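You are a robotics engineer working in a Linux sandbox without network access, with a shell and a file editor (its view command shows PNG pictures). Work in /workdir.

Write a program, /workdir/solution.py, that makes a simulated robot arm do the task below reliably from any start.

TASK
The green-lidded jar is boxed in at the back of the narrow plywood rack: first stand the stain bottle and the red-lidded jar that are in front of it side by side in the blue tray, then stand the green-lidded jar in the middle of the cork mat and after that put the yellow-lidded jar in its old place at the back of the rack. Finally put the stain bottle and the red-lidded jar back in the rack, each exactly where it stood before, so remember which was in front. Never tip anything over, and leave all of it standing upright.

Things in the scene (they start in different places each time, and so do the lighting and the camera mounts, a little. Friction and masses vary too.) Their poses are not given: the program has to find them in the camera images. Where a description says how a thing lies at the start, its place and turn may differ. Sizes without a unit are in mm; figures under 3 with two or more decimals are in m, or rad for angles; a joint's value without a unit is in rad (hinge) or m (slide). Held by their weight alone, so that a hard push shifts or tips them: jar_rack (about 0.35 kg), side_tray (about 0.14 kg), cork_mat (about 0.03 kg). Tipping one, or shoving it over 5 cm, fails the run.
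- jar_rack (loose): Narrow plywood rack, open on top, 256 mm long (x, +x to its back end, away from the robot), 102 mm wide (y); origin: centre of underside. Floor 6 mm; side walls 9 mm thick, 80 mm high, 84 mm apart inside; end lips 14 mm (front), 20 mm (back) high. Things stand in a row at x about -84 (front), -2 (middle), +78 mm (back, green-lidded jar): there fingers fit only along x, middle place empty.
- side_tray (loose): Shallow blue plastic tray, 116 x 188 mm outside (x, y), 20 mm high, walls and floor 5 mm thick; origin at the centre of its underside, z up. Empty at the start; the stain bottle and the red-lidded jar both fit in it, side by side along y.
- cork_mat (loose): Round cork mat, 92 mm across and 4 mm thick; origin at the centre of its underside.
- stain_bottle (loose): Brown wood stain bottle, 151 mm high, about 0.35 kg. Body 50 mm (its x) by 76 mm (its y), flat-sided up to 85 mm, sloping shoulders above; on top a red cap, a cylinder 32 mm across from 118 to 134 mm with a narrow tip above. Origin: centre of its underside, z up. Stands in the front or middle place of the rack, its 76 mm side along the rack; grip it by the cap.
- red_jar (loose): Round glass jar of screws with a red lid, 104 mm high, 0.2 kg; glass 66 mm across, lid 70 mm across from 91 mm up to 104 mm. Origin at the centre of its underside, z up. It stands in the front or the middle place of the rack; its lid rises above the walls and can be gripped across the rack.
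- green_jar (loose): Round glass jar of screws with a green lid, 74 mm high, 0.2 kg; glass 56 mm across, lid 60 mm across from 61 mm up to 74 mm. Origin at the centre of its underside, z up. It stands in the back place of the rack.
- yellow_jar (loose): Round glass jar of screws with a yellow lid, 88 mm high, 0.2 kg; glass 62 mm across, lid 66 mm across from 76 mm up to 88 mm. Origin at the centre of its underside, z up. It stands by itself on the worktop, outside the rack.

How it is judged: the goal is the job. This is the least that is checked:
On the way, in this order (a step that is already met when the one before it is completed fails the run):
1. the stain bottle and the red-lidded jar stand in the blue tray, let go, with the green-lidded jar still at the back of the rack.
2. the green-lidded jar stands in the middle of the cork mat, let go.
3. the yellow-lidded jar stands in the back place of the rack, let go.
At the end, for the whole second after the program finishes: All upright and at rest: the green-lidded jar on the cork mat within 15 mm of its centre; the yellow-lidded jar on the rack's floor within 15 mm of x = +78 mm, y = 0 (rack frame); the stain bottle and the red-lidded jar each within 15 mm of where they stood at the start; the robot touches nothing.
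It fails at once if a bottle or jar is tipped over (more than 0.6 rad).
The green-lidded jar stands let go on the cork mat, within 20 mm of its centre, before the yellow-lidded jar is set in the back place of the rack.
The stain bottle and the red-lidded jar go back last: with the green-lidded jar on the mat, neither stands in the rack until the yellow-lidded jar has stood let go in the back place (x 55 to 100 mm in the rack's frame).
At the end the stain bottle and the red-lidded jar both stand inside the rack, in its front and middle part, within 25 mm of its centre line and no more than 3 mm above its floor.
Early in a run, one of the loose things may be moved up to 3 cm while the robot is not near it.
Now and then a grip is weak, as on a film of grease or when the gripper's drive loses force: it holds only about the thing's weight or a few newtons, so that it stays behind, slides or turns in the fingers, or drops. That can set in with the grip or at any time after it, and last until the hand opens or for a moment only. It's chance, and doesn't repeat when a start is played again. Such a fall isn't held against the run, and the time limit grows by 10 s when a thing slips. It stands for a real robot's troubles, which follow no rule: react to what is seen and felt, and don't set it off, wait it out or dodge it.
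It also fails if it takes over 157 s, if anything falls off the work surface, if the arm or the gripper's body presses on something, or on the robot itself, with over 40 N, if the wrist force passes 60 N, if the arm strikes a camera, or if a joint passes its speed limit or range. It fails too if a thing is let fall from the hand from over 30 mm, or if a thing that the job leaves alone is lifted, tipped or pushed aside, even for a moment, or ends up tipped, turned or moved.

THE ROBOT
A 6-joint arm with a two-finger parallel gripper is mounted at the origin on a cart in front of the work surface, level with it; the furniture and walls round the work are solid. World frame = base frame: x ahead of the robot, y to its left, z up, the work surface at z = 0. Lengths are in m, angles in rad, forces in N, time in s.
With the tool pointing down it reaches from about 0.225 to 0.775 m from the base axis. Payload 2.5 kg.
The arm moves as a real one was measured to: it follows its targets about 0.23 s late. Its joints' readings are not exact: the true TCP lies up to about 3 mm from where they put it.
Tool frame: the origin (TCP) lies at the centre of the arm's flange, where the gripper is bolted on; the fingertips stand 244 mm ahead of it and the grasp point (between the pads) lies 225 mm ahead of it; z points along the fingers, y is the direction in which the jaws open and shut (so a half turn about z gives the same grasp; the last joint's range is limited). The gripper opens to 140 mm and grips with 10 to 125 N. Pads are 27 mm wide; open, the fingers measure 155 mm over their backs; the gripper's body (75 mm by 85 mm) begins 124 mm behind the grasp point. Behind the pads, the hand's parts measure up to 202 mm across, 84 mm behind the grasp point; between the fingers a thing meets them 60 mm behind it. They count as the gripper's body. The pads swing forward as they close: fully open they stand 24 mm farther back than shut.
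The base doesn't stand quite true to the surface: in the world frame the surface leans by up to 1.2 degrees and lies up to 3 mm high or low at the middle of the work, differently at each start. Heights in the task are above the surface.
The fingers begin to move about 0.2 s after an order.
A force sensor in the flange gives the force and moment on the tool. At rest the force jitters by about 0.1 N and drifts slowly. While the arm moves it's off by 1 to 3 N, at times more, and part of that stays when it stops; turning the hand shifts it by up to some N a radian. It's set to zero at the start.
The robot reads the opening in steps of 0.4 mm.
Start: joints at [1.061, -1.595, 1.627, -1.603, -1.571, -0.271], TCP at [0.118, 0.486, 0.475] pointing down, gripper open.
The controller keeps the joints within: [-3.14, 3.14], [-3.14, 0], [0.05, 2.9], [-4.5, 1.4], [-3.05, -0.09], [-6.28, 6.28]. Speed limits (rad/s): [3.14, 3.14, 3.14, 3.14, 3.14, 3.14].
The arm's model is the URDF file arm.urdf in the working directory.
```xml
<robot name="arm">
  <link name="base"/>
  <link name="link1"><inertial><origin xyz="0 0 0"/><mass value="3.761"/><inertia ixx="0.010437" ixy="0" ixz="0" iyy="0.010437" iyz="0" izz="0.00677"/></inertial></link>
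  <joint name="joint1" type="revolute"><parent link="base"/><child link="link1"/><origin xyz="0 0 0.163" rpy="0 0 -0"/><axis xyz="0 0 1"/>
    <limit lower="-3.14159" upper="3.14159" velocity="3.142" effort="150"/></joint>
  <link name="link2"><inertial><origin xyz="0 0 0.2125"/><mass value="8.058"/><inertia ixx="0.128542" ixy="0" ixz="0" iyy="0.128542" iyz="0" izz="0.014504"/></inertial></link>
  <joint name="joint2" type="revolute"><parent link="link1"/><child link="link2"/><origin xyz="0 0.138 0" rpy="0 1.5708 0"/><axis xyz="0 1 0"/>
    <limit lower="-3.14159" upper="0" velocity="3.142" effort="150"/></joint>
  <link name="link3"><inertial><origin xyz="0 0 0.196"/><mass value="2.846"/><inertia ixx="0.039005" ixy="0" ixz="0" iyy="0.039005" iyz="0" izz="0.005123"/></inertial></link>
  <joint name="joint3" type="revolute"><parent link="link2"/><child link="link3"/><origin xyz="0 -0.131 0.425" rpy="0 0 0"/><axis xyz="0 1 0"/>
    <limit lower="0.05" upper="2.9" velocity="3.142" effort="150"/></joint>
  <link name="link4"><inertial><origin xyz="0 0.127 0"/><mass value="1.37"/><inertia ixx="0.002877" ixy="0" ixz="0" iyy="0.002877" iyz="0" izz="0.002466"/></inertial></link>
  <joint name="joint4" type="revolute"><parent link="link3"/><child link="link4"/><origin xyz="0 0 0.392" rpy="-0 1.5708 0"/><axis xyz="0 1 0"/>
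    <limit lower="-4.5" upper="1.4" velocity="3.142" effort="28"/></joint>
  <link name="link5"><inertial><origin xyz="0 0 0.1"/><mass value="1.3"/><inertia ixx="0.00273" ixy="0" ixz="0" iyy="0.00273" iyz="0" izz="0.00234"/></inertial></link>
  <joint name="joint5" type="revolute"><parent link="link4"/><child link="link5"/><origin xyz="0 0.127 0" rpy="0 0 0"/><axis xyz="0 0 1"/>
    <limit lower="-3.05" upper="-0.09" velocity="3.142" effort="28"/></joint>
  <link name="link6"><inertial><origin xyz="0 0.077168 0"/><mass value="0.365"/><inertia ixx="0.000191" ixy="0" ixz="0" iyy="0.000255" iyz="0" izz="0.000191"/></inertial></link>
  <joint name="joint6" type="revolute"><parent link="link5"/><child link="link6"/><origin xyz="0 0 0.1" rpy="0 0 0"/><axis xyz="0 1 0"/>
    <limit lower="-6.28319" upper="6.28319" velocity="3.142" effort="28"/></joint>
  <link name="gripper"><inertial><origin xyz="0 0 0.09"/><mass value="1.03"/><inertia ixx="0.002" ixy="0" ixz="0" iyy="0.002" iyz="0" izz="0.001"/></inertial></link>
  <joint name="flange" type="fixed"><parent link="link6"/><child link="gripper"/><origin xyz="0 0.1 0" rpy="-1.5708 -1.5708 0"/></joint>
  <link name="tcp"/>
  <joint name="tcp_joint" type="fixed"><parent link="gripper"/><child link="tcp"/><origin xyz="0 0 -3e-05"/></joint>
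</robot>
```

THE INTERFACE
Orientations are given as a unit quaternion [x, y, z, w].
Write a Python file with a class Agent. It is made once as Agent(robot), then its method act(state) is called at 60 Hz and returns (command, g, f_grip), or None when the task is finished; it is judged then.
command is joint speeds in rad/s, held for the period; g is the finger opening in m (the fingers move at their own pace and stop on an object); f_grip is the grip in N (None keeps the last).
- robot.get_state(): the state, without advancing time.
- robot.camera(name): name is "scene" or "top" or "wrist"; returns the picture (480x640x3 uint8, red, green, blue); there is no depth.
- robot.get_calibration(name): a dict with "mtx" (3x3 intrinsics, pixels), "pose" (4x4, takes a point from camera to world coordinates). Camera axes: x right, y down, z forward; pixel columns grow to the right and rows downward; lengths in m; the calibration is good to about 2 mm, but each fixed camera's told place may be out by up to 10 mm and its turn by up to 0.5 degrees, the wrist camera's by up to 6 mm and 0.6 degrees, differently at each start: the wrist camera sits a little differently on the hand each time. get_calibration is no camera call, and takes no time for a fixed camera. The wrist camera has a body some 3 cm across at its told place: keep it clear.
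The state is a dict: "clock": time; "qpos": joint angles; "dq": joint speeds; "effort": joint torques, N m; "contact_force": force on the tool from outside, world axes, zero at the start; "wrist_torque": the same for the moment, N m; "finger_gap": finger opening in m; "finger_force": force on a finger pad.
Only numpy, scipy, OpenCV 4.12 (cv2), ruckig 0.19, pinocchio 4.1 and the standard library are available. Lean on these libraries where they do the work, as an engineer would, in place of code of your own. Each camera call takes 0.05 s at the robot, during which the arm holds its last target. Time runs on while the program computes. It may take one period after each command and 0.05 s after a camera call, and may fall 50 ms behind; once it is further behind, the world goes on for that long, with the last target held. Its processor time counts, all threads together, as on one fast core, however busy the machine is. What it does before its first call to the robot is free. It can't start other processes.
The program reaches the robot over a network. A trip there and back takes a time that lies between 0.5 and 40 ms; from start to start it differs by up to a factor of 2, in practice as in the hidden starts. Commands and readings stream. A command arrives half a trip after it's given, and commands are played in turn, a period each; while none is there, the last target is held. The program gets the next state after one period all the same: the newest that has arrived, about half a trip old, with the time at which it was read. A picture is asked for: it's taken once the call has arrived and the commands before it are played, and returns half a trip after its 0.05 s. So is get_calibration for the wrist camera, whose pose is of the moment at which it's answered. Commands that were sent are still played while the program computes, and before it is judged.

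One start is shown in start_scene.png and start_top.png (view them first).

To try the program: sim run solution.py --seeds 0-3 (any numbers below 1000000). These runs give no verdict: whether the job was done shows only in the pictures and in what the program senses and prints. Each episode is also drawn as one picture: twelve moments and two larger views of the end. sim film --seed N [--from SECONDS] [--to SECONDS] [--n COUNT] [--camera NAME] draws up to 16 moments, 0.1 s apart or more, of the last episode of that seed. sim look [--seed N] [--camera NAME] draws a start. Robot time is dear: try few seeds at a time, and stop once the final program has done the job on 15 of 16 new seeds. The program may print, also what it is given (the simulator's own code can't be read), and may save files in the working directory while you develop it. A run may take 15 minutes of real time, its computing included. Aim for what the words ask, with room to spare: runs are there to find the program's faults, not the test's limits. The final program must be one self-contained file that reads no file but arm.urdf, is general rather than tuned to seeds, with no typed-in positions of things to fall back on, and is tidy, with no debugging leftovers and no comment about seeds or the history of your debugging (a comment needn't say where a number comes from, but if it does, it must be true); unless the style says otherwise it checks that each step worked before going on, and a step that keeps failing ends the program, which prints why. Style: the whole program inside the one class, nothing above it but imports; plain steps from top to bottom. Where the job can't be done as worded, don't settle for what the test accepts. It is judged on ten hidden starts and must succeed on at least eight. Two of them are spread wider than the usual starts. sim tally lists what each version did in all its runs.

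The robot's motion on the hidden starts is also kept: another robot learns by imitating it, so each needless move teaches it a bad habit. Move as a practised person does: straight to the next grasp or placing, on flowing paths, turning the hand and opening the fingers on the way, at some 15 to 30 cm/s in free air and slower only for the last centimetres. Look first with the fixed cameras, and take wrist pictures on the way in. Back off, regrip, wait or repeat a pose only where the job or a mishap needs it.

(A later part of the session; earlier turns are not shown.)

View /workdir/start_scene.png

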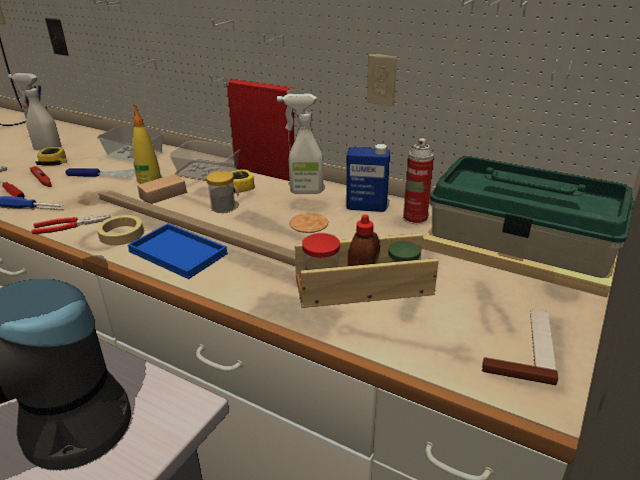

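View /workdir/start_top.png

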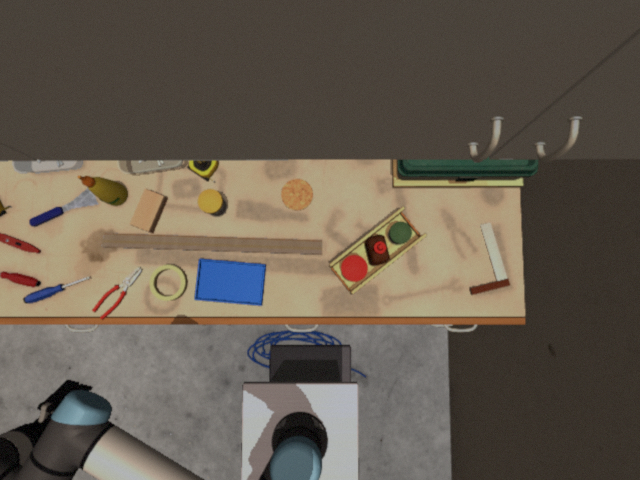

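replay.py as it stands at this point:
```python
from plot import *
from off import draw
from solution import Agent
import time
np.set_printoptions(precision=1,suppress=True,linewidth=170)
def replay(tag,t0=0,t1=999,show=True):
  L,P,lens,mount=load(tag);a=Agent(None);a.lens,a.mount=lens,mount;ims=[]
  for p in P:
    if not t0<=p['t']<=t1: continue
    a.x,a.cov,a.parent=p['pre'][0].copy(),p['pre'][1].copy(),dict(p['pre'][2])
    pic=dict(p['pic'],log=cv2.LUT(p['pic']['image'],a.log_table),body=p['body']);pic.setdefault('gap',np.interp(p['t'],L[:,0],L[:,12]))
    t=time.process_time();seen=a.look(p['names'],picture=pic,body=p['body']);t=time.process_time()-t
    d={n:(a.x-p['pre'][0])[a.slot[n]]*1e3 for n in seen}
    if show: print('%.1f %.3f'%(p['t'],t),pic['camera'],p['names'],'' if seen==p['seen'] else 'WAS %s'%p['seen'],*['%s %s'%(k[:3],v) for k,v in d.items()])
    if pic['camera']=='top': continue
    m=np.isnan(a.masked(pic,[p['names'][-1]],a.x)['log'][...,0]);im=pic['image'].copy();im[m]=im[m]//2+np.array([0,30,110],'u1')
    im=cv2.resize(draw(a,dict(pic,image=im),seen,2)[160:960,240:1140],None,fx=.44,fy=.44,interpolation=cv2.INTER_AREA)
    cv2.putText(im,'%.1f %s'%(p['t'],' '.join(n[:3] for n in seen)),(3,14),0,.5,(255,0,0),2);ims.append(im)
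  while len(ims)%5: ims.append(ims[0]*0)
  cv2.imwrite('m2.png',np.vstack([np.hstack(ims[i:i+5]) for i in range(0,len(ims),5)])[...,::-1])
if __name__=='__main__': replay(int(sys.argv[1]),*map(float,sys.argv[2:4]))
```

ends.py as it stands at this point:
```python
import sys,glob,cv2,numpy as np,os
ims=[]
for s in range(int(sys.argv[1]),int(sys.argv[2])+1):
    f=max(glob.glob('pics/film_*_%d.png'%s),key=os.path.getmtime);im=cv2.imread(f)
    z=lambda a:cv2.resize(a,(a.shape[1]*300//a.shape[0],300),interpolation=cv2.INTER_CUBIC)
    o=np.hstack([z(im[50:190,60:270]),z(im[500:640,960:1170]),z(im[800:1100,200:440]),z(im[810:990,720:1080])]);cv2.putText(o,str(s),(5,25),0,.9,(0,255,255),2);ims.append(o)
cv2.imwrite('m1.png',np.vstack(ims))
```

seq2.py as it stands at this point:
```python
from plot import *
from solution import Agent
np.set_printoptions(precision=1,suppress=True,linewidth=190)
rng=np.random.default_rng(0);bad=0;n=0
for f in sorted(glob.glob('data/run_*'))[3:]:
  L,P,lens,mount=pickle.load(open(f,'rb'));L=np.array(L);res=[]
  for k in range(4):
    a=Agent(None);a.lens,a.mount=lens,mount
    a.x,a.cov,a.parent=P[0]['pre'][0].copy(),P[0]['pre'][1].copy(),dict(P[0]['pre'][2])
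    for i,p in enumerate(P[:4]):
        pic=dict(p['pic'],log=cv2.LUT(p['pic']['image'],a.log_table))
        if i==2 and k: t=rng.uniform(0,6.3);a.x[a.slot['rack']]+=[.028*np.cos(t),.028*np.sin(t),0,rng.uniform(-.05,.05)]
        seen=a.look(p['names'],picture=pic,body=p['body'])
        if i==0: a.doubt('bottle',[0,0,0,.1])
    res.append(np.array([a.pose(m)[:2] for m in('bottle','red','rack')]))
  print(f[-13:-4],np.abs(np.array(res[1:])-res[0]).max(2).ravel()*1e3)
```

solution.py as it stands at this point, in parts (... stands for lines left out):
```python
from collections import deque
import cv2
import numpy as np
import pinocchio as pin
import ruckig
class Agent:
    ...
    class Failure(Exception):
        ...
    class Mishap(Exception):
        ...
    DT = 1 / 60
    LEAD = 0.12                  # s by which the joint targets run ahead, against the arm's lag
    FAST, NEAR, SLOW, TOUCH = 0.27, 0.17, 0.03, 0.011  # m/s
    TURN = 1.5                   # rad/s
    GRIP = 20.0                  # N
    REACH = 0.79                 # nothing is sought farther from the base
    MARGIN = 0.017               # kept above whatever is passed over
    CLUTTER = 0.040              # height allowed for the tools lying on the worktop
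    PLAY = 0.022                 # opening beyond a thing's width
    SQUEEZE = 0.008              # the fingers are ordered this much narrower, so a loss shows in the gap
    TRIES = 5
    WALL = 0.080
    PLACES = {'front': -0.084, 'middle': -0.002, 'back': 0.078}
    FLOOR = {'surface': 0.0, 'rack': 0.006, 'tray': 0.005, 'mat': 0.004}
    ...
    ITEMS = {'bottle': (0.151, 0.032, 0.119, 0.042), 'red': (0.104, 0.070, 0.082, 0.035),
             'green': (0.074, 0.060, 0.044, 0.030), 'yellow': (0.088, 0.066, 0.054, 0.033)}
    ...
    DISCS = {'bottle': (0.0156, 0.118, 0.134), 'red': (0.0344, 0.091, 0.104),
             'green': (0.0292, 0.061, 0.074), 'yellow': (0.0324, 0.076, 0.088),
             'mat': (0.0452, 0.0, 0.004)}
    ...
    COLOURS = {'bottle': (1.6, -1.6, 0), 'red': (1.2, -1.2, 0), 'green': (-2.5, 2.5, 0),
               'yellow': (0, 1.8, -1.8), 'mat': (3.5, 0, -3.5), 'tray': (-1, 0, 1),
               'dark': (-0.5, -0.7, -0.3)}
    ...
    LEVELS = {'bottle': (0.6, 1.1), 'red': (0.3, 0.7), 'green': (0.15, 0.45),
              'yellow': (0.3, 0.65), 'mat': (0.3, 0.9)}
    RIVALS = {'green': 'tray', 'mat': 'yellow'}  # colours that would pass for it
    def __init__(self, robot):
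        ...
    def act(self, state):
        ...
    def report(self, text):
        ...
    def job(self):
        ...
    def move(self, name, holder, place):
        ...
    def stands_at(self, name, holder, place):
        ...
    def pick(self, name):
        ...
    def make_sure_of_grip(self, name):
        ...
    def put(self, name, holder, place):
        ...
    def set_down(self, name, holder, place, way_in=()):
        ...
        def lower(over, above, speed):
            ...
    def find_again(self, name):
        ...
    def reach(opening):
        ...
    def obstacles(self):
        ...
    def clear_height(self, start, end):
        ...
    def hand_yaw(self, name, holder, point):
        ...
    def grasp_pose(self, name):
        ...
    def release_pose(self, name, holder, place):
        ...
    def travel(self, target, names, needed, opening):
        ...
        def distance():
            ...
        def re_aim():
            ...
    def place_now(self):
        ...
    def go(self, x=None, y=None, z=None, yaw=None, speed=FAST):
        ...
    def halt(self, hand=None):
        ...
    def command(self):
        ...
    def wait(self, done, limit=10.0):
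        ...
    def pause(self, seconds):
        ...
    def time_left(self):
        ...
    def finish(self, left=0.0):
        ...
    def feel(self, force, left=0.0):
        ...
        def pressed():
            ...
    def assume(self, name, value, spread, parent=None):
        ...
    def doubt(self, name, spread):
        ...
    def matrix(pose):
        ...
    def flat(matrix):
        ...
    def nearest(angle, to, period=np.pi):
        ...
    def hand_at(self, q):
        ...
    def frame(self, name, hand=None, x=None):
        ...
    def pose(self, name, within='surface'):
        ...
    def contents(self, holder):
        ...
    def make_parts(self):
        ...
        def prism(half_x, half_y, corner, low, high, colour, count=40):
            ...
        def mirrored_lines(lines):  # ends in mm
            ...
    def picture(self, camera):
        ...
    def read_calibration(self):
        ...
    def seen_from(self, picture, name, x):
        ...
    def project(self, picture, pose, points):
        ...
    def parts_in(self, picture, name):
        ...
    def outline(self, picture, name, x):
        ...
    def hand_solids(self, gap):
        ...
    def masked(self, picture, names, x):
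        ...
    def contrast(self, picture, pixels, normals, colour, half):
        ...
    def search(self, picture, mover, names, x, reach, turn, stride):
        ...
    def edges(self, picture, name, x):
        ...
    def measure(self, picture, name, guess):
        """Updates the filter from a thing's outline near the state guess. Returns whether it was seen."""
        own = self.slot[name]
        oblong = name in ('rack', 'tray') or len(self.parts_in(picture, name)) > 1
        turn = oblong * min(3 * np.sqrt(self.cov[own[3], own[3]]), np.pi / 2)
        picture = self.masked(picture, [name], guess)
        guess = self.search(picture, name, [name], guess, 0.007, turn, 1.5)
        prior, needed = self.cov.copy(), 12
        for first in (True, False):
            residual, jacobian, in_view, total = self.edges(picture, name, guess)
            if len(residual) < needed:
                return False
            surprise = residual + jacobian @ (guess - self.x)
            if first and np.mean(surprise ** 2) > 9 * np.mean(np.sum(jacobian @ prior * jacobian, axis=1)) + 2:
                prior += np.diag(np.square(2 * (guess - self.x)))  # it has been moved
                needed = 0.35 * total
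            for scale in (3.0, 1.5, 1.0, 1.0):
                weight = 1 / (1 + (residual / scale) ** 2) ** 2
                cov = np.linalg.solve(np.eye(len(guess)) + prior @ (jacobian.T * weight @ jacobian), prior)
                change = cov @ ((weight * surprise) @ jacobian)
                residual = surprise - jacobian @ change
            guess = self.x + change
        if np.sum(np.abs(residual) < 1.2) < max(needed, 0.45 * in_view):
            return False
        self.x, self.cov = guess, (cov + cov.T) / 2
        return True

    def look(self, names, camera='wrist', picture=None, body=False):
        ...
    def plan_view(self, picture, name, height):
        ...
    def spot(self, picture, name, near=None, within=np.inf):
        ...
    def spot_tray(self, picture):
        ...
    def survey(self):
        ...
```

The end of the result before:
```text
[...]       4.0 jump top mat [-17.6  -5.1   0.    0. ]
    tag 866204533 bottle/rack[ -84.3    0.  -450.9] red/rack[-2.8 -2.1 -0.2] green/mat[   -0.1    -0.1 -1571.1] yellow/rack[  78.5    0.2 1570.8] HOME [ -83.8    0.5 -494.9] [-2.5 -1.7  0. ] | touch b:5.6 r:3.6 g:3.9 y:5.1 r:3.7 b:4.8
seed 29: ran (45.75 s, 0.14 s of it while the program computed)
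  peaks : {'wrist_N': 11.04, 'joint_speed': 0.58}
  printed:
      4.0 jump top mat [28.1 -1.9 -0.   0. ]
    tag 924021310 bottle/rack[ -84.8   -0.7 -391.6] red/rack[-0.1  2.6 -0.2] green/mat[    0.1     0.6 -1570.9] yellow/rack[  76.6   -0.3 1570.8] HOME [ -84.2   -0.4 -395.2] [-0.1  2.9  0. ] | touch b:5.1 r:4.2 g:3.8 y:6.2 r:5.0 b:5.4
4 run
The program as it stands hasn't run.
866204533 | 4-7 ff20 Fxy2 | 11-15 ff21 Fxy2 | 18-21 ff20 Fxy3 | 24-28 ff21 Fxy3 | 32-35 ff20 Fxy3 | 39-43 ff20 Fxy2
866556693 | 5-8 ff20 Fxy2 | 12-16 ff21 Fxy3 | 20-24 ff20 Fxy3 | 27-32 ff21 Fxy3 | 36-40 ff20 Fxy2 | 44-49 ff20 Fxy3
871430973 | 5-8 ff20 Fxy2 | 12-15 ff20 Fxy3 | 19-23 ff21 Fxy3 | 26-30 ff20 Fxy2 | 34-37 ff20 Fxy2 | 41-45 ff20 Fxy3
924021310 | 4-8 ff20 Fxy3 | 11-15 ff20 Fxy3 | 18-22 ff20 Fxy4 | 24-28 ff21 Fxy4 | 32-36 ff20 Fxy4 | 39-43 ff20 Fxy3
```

```bash
cd /workdir; sim tally | tail -2; python replay.py 871430973 39 41.5;  python replay.py 871430973 32 40.2 | head -3
```

View /workdir/m2.png

```text
version 14, dev.py: 4 runs, on seeds 26-29; peak wrist force 17 N, highest fall 0 mm, largest shift of a thing to be left alone 3 mm
The program as it stands hasn't run.
39.4 0.020 wrist ['tray']  tra [ 0.2  0.4  0.2 -0.1] bot [ 0.  -4.  -0.   0.2]
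40.0 0.023 wrist ['tray']  tra [-0.3  0.2 -1.3  0.5] bot [ 0.1  2.4 -0.2  4.5]
41.0 0.009 wrist ['bottle']  bot [ 0.3 -0.1  1.2 -4.3]
32.2 0.027 wrist ['tray']  tra [0.3 0.8 0.1 1.5] red [-0.  -5.4  0.   0. ]
32.8 0.023 wrist ['tray']  tra [-0.2 -0.1  0.  -4.2] bot [-0.   0.1  0.1  0.4] red [0.  5.7 0.  0. ]
34.0 0.008 wrist ['red']  red [-1.3  0.  -0.6  0. ]
```

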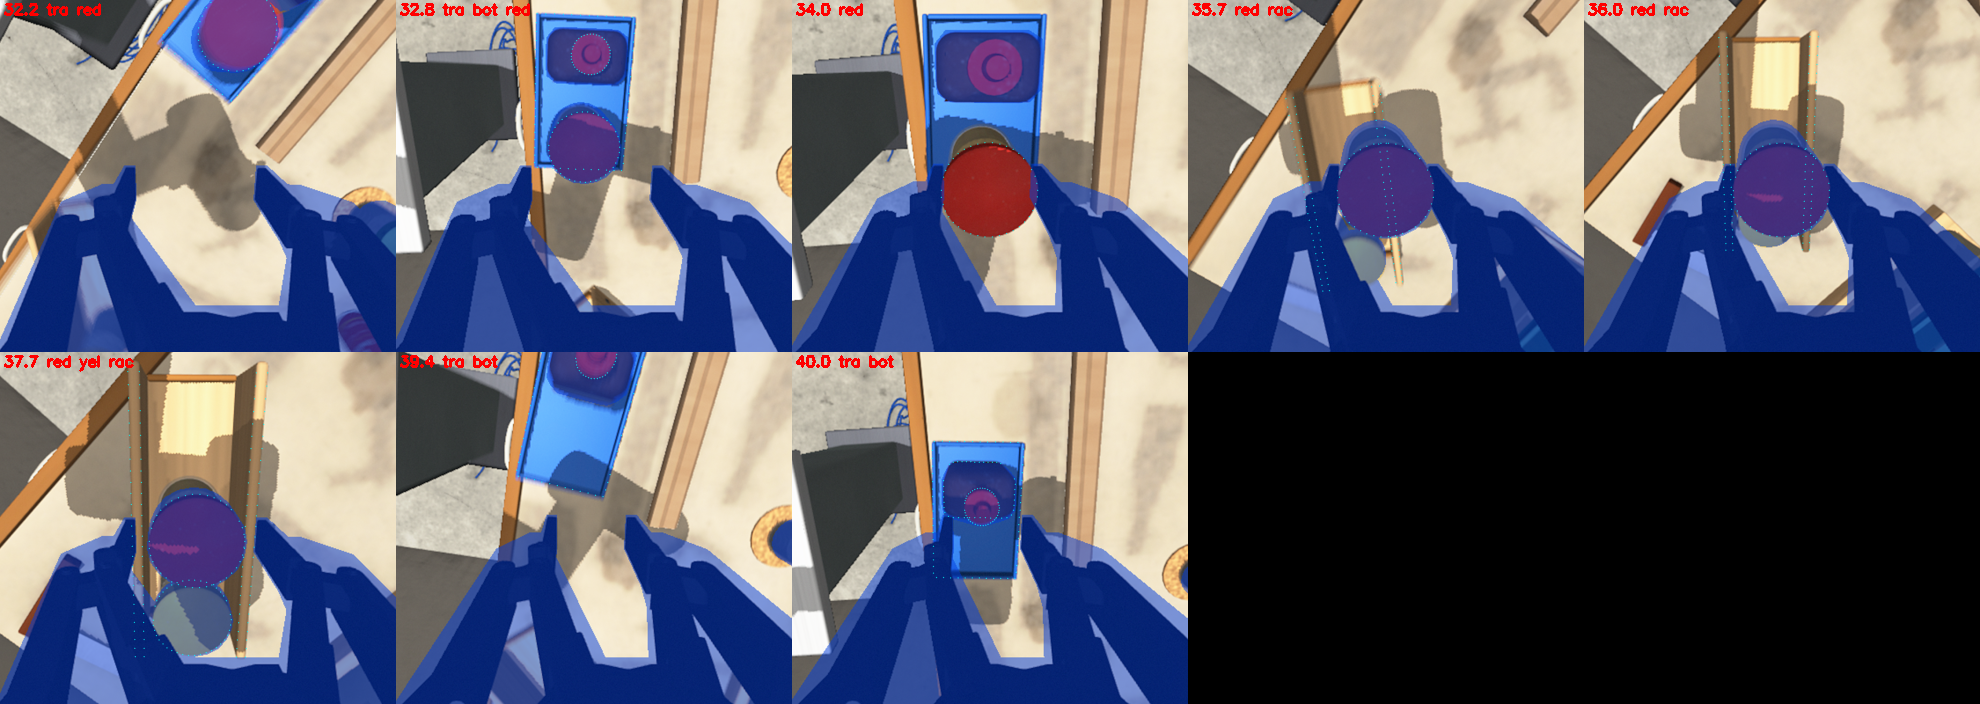

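```bash
cd /workdir; python - <<'E'
s=open('solution.py').read()
def rep(a,b):
    global s
    assert s.count(a)==1,(s.count(a),a)
    s=s.replace(a,b)
rep("        prior, needed = self.cov.copy(), 12\n","""        noise = 1.0  # variance of an edge, in pixels: a moving hand smears all but what it holds
        if picture['camera'] == 'wrist' and self.parent[name] != 'hand':
            noise += np.sum(np.square(picture['jitter'] * [1, 1, 1, 0.15] / 0.0013))
        prior, needed = self.cov.copy(), 12
""")
rep("""            if first and np.mean(surprise ** 2) > 9 * np.mean(np.sum(jacobian @ prior * jacobian, axis=1)) + 2:
""","""            expected = np.mean(np.sum(jacobian @ prior * jacobian, axis=1))
            if first and np.mean(surprise ** 2) > 9 * expected + 2 * noise:
""")
rep("weight = 1 / (1 + (residual / scale) ** 2) ** 2","weight = 1 / noise / (1 + (residual / scale) ** 2) ** 2")
open('solution.py','w').write(s)
E
python replay.py 871430973 32 40.2 | grep tray; sed -i "s/a.log_table))\$/a.log_table));pic.setdefault('jitter',pic.get('blur'))/" seq2.py; python seq2.py | awk '{gsub(/[][]/,""); m=0; for(i=2;i<=NF;i++) if($i>m) m=$i; printf "%s ", m}'; echo; awk 'length>120' solution.py
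sim run solution.py --seeds 200-207 | grep -v drawn | sed 's/(forces.*limit)//'; python ends.py 200 207; sim tally | tail -1
```

View /workdir/m1.png

```text
32.2 0.028 wrist ['tray'] WAS ['tray', 'red'] tra [ 0.1  0.1  0.  -0. ] bot [-0. -0. -0.  0.] red [-0.  0.  0.  0.]
32.8 0.025 wrist ['tray']  tra [-0.2 -0.1  0.1 -3.1] bot [-0.   0.   0.   0.2] red [0.  5.7 0.  0. ]
39.4 0.017 wrist ['tray'] WAS ['tray', 'bottle'] tra [ 0.1  0.3  0.  -0.1]
40.0 0.022 wrist ['tray']  tra [-0.3  0.6 -0.7  0.2] bot [ 0.1  1.3 -0.1 10.2]
2.9 1.4 1.1 3.2 1. 0.2 1. 1.1 0.8 1.3 1.3 1.1 2.4 0.4 1.2 1.7 1.5 1.5 1.3 2.8 2.4 1.1 0.5 
seed 200: ran (46.46 s, 0.15 s of it while the program computed)
  peaks : {'wrist_N': 14.72, 'joint_speed': 0.54}
seed 201: ran (42.46 s, 0.16 s of it while the program computed)
  peaks : {'wrist_N': 16.23, 'joint_speed': 0.57}
seed 202: ran (48.71 s, 0.16 s of it while the program computed)
  peaks : {'wrist_N': 14.46, 'joint_speed': 0.55}
seed 203: ran (52.58 s, 0.15 s of it while the program computed)
  peaks : {'wrist_N': 14.18, 'joint_speed': 0.51}
  printed:
    26.7 s: yellow slides in the fingers: putting it back for a new grip
    26.9 s: yellow slipped out of the fingers
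seed 204: ran (42.48 s, 0.12 s of it while the program computed)
  peaks : {'wrist_N': 13.42, 'joint_speed': 0.61}
seed 205: ran (45.58 s, 0.14 s of it while the program computed)
  peaks : {'wrist_N': 14.97, 'joint_speed': 0.58}
seed 206: ran (45.03 s, 0.14 s of it while the program computed)
  peaks : {'wrist_N': 13.06, 'joint_speed': 0.58}
seed 207: ran (43.18 s, 0.16 s of it while the program computed)
  peaks : {'wrist_N': 12.13, 'joint_speed': 0.61}
8 run
version 15, solution.py as it stands: 8 runs, on seeds 200-207; peak wrist force 16 N, highest fall 0 mm, largest shift of a thing to be left alone 2 mm
```

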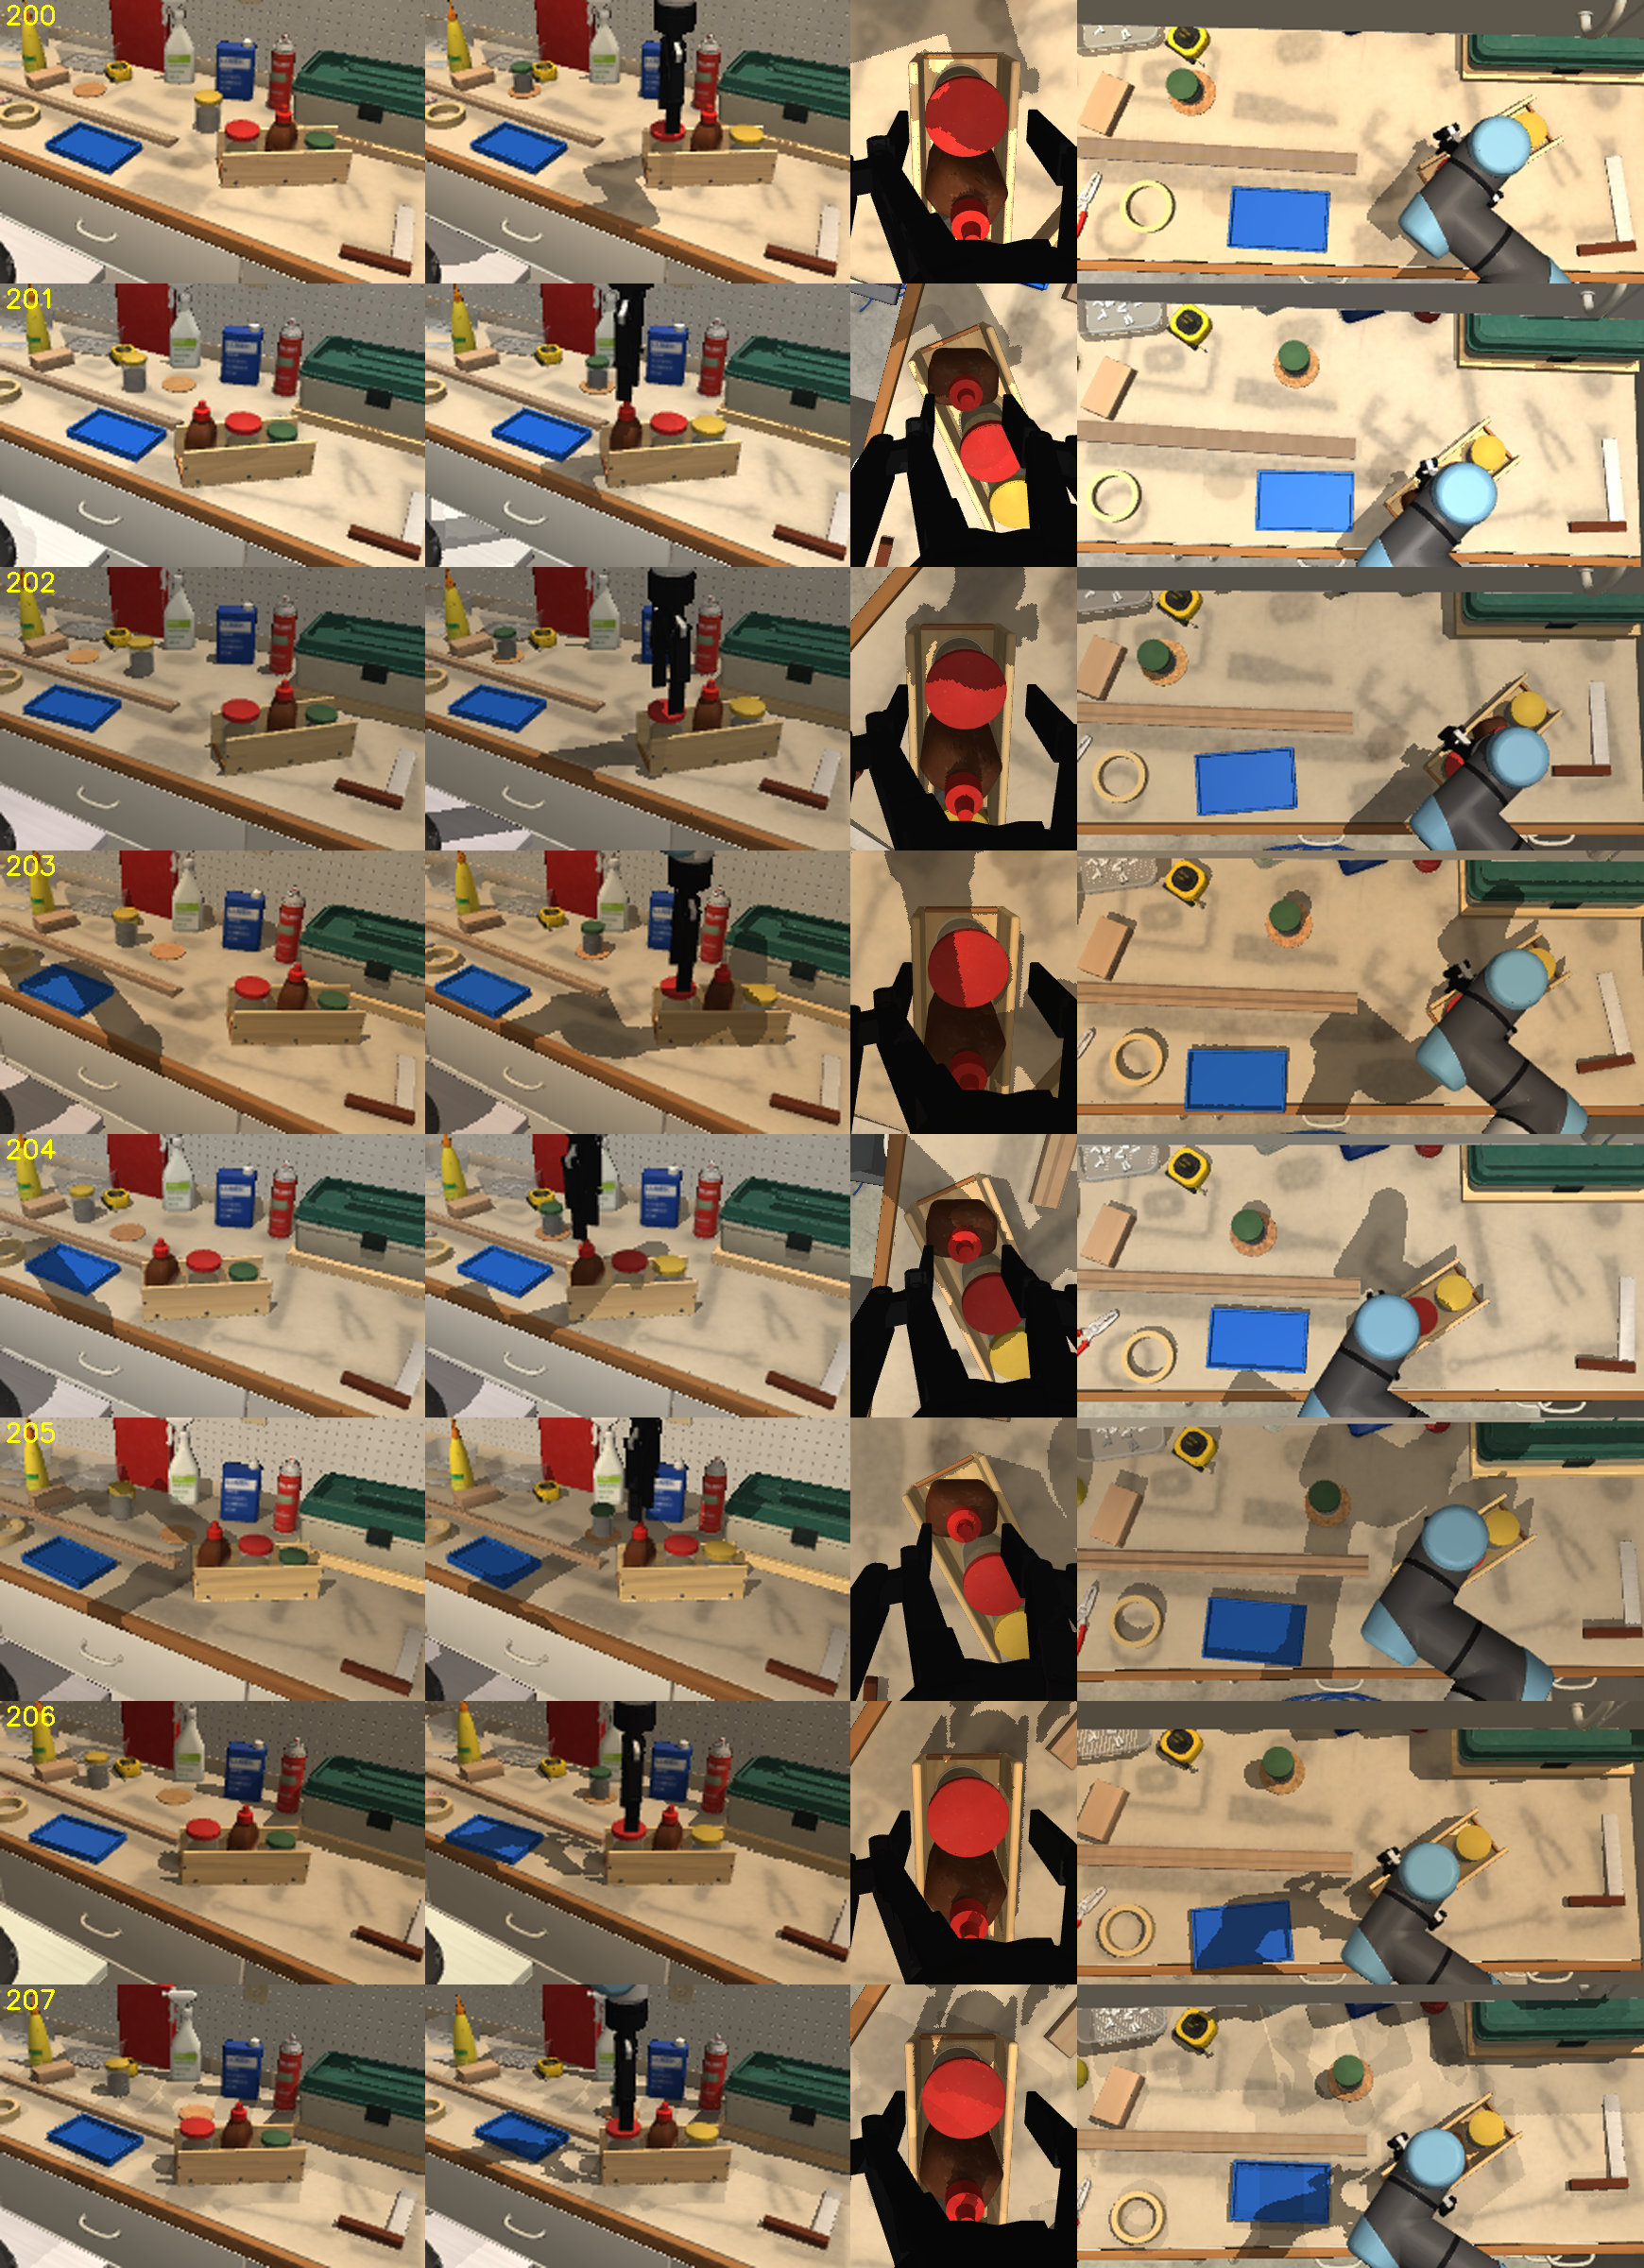

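```bash
cd /workdir; sim run solution.py --seeds 208-215 | grep -v drawn | sed 's/(forces.*limit)//'; python ends.py 208 215; sim tally | tail -1
```

View /workdir/m1.png

```text
seed 208: ran (46.15 s, 0.15 s of it while the program computed)
  peaks : {'wrist_N': 14.59, 'joint_speed': 0.55}
seed 209: ran (46.98 s, 0.15 s of it while the program computed)
  peaks : {'wrist_N': 13.54, 'joint_speed': 0.61}
seed 210: ran (44.44 s, 0.15 s of it while the program computed)
  peaks : {'wrist_N': 13.19, 'joint_speed': 0.63}
seed 211: ran (47.83 s, 0.15 s of it while the program computed)
  peaks : {'wrist_N': 14.1, 'joint_speed': 0.56}
seed 212: ran (44.17 s, 0.12 s of it while the program computed)
  peaks : {'wrist_N': 15.44, 'joint_speed': 0.61}
seed 213: ran (45.83 s, 0.14 s of it while the program computed)
  peaks : {'wrist_N': 14.25, 'joint_speed': 0.6}
seed 214: ran (46.41 s, 0.12 s of it while the program computed)
  peaks : {'wrist_N': 10.91, 'joint_speed': 0.65}
seed 215: ran (46.87 s, 0.16 s of it while the program computed)
  peaks : {'wrist_N': 13.99, 'joint_speed': 0.55}
8 run
version 15, solution.py as it stands: 16 runs, on seeds 200-215; peak wrist force 16 N, highest fall 0 mm, largest shift of a thing to be left alone 3 mm
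```

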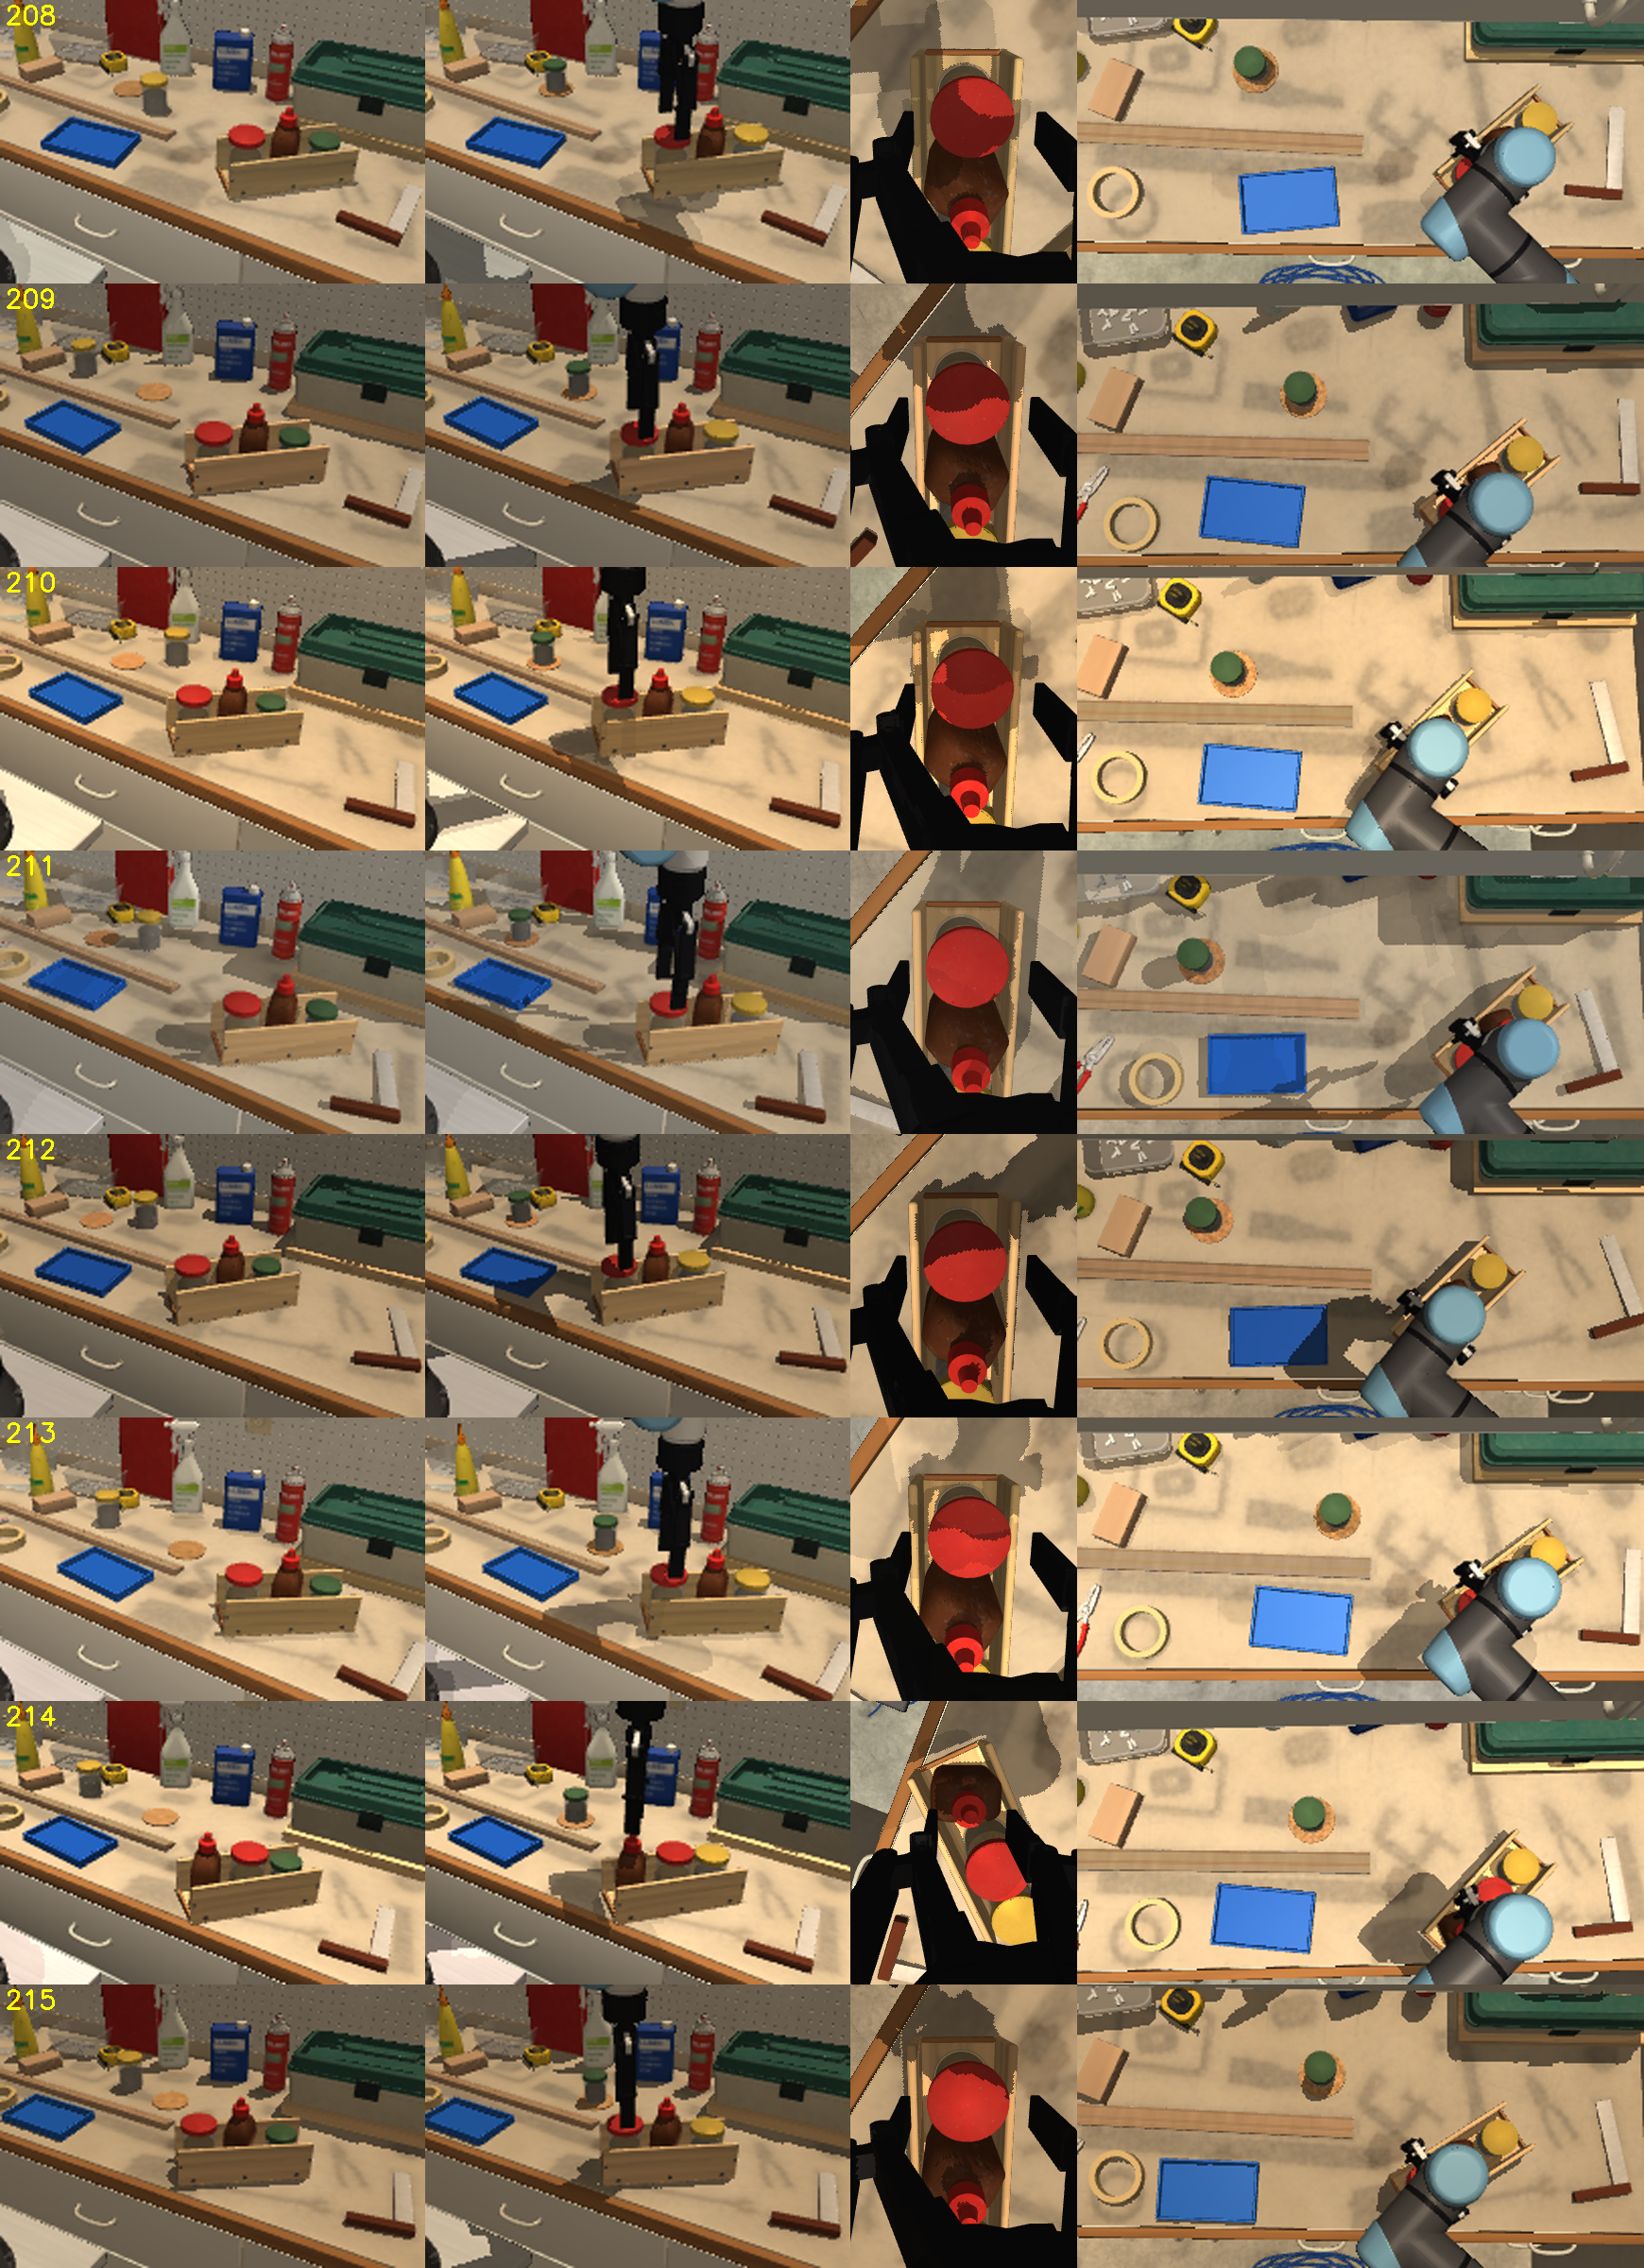

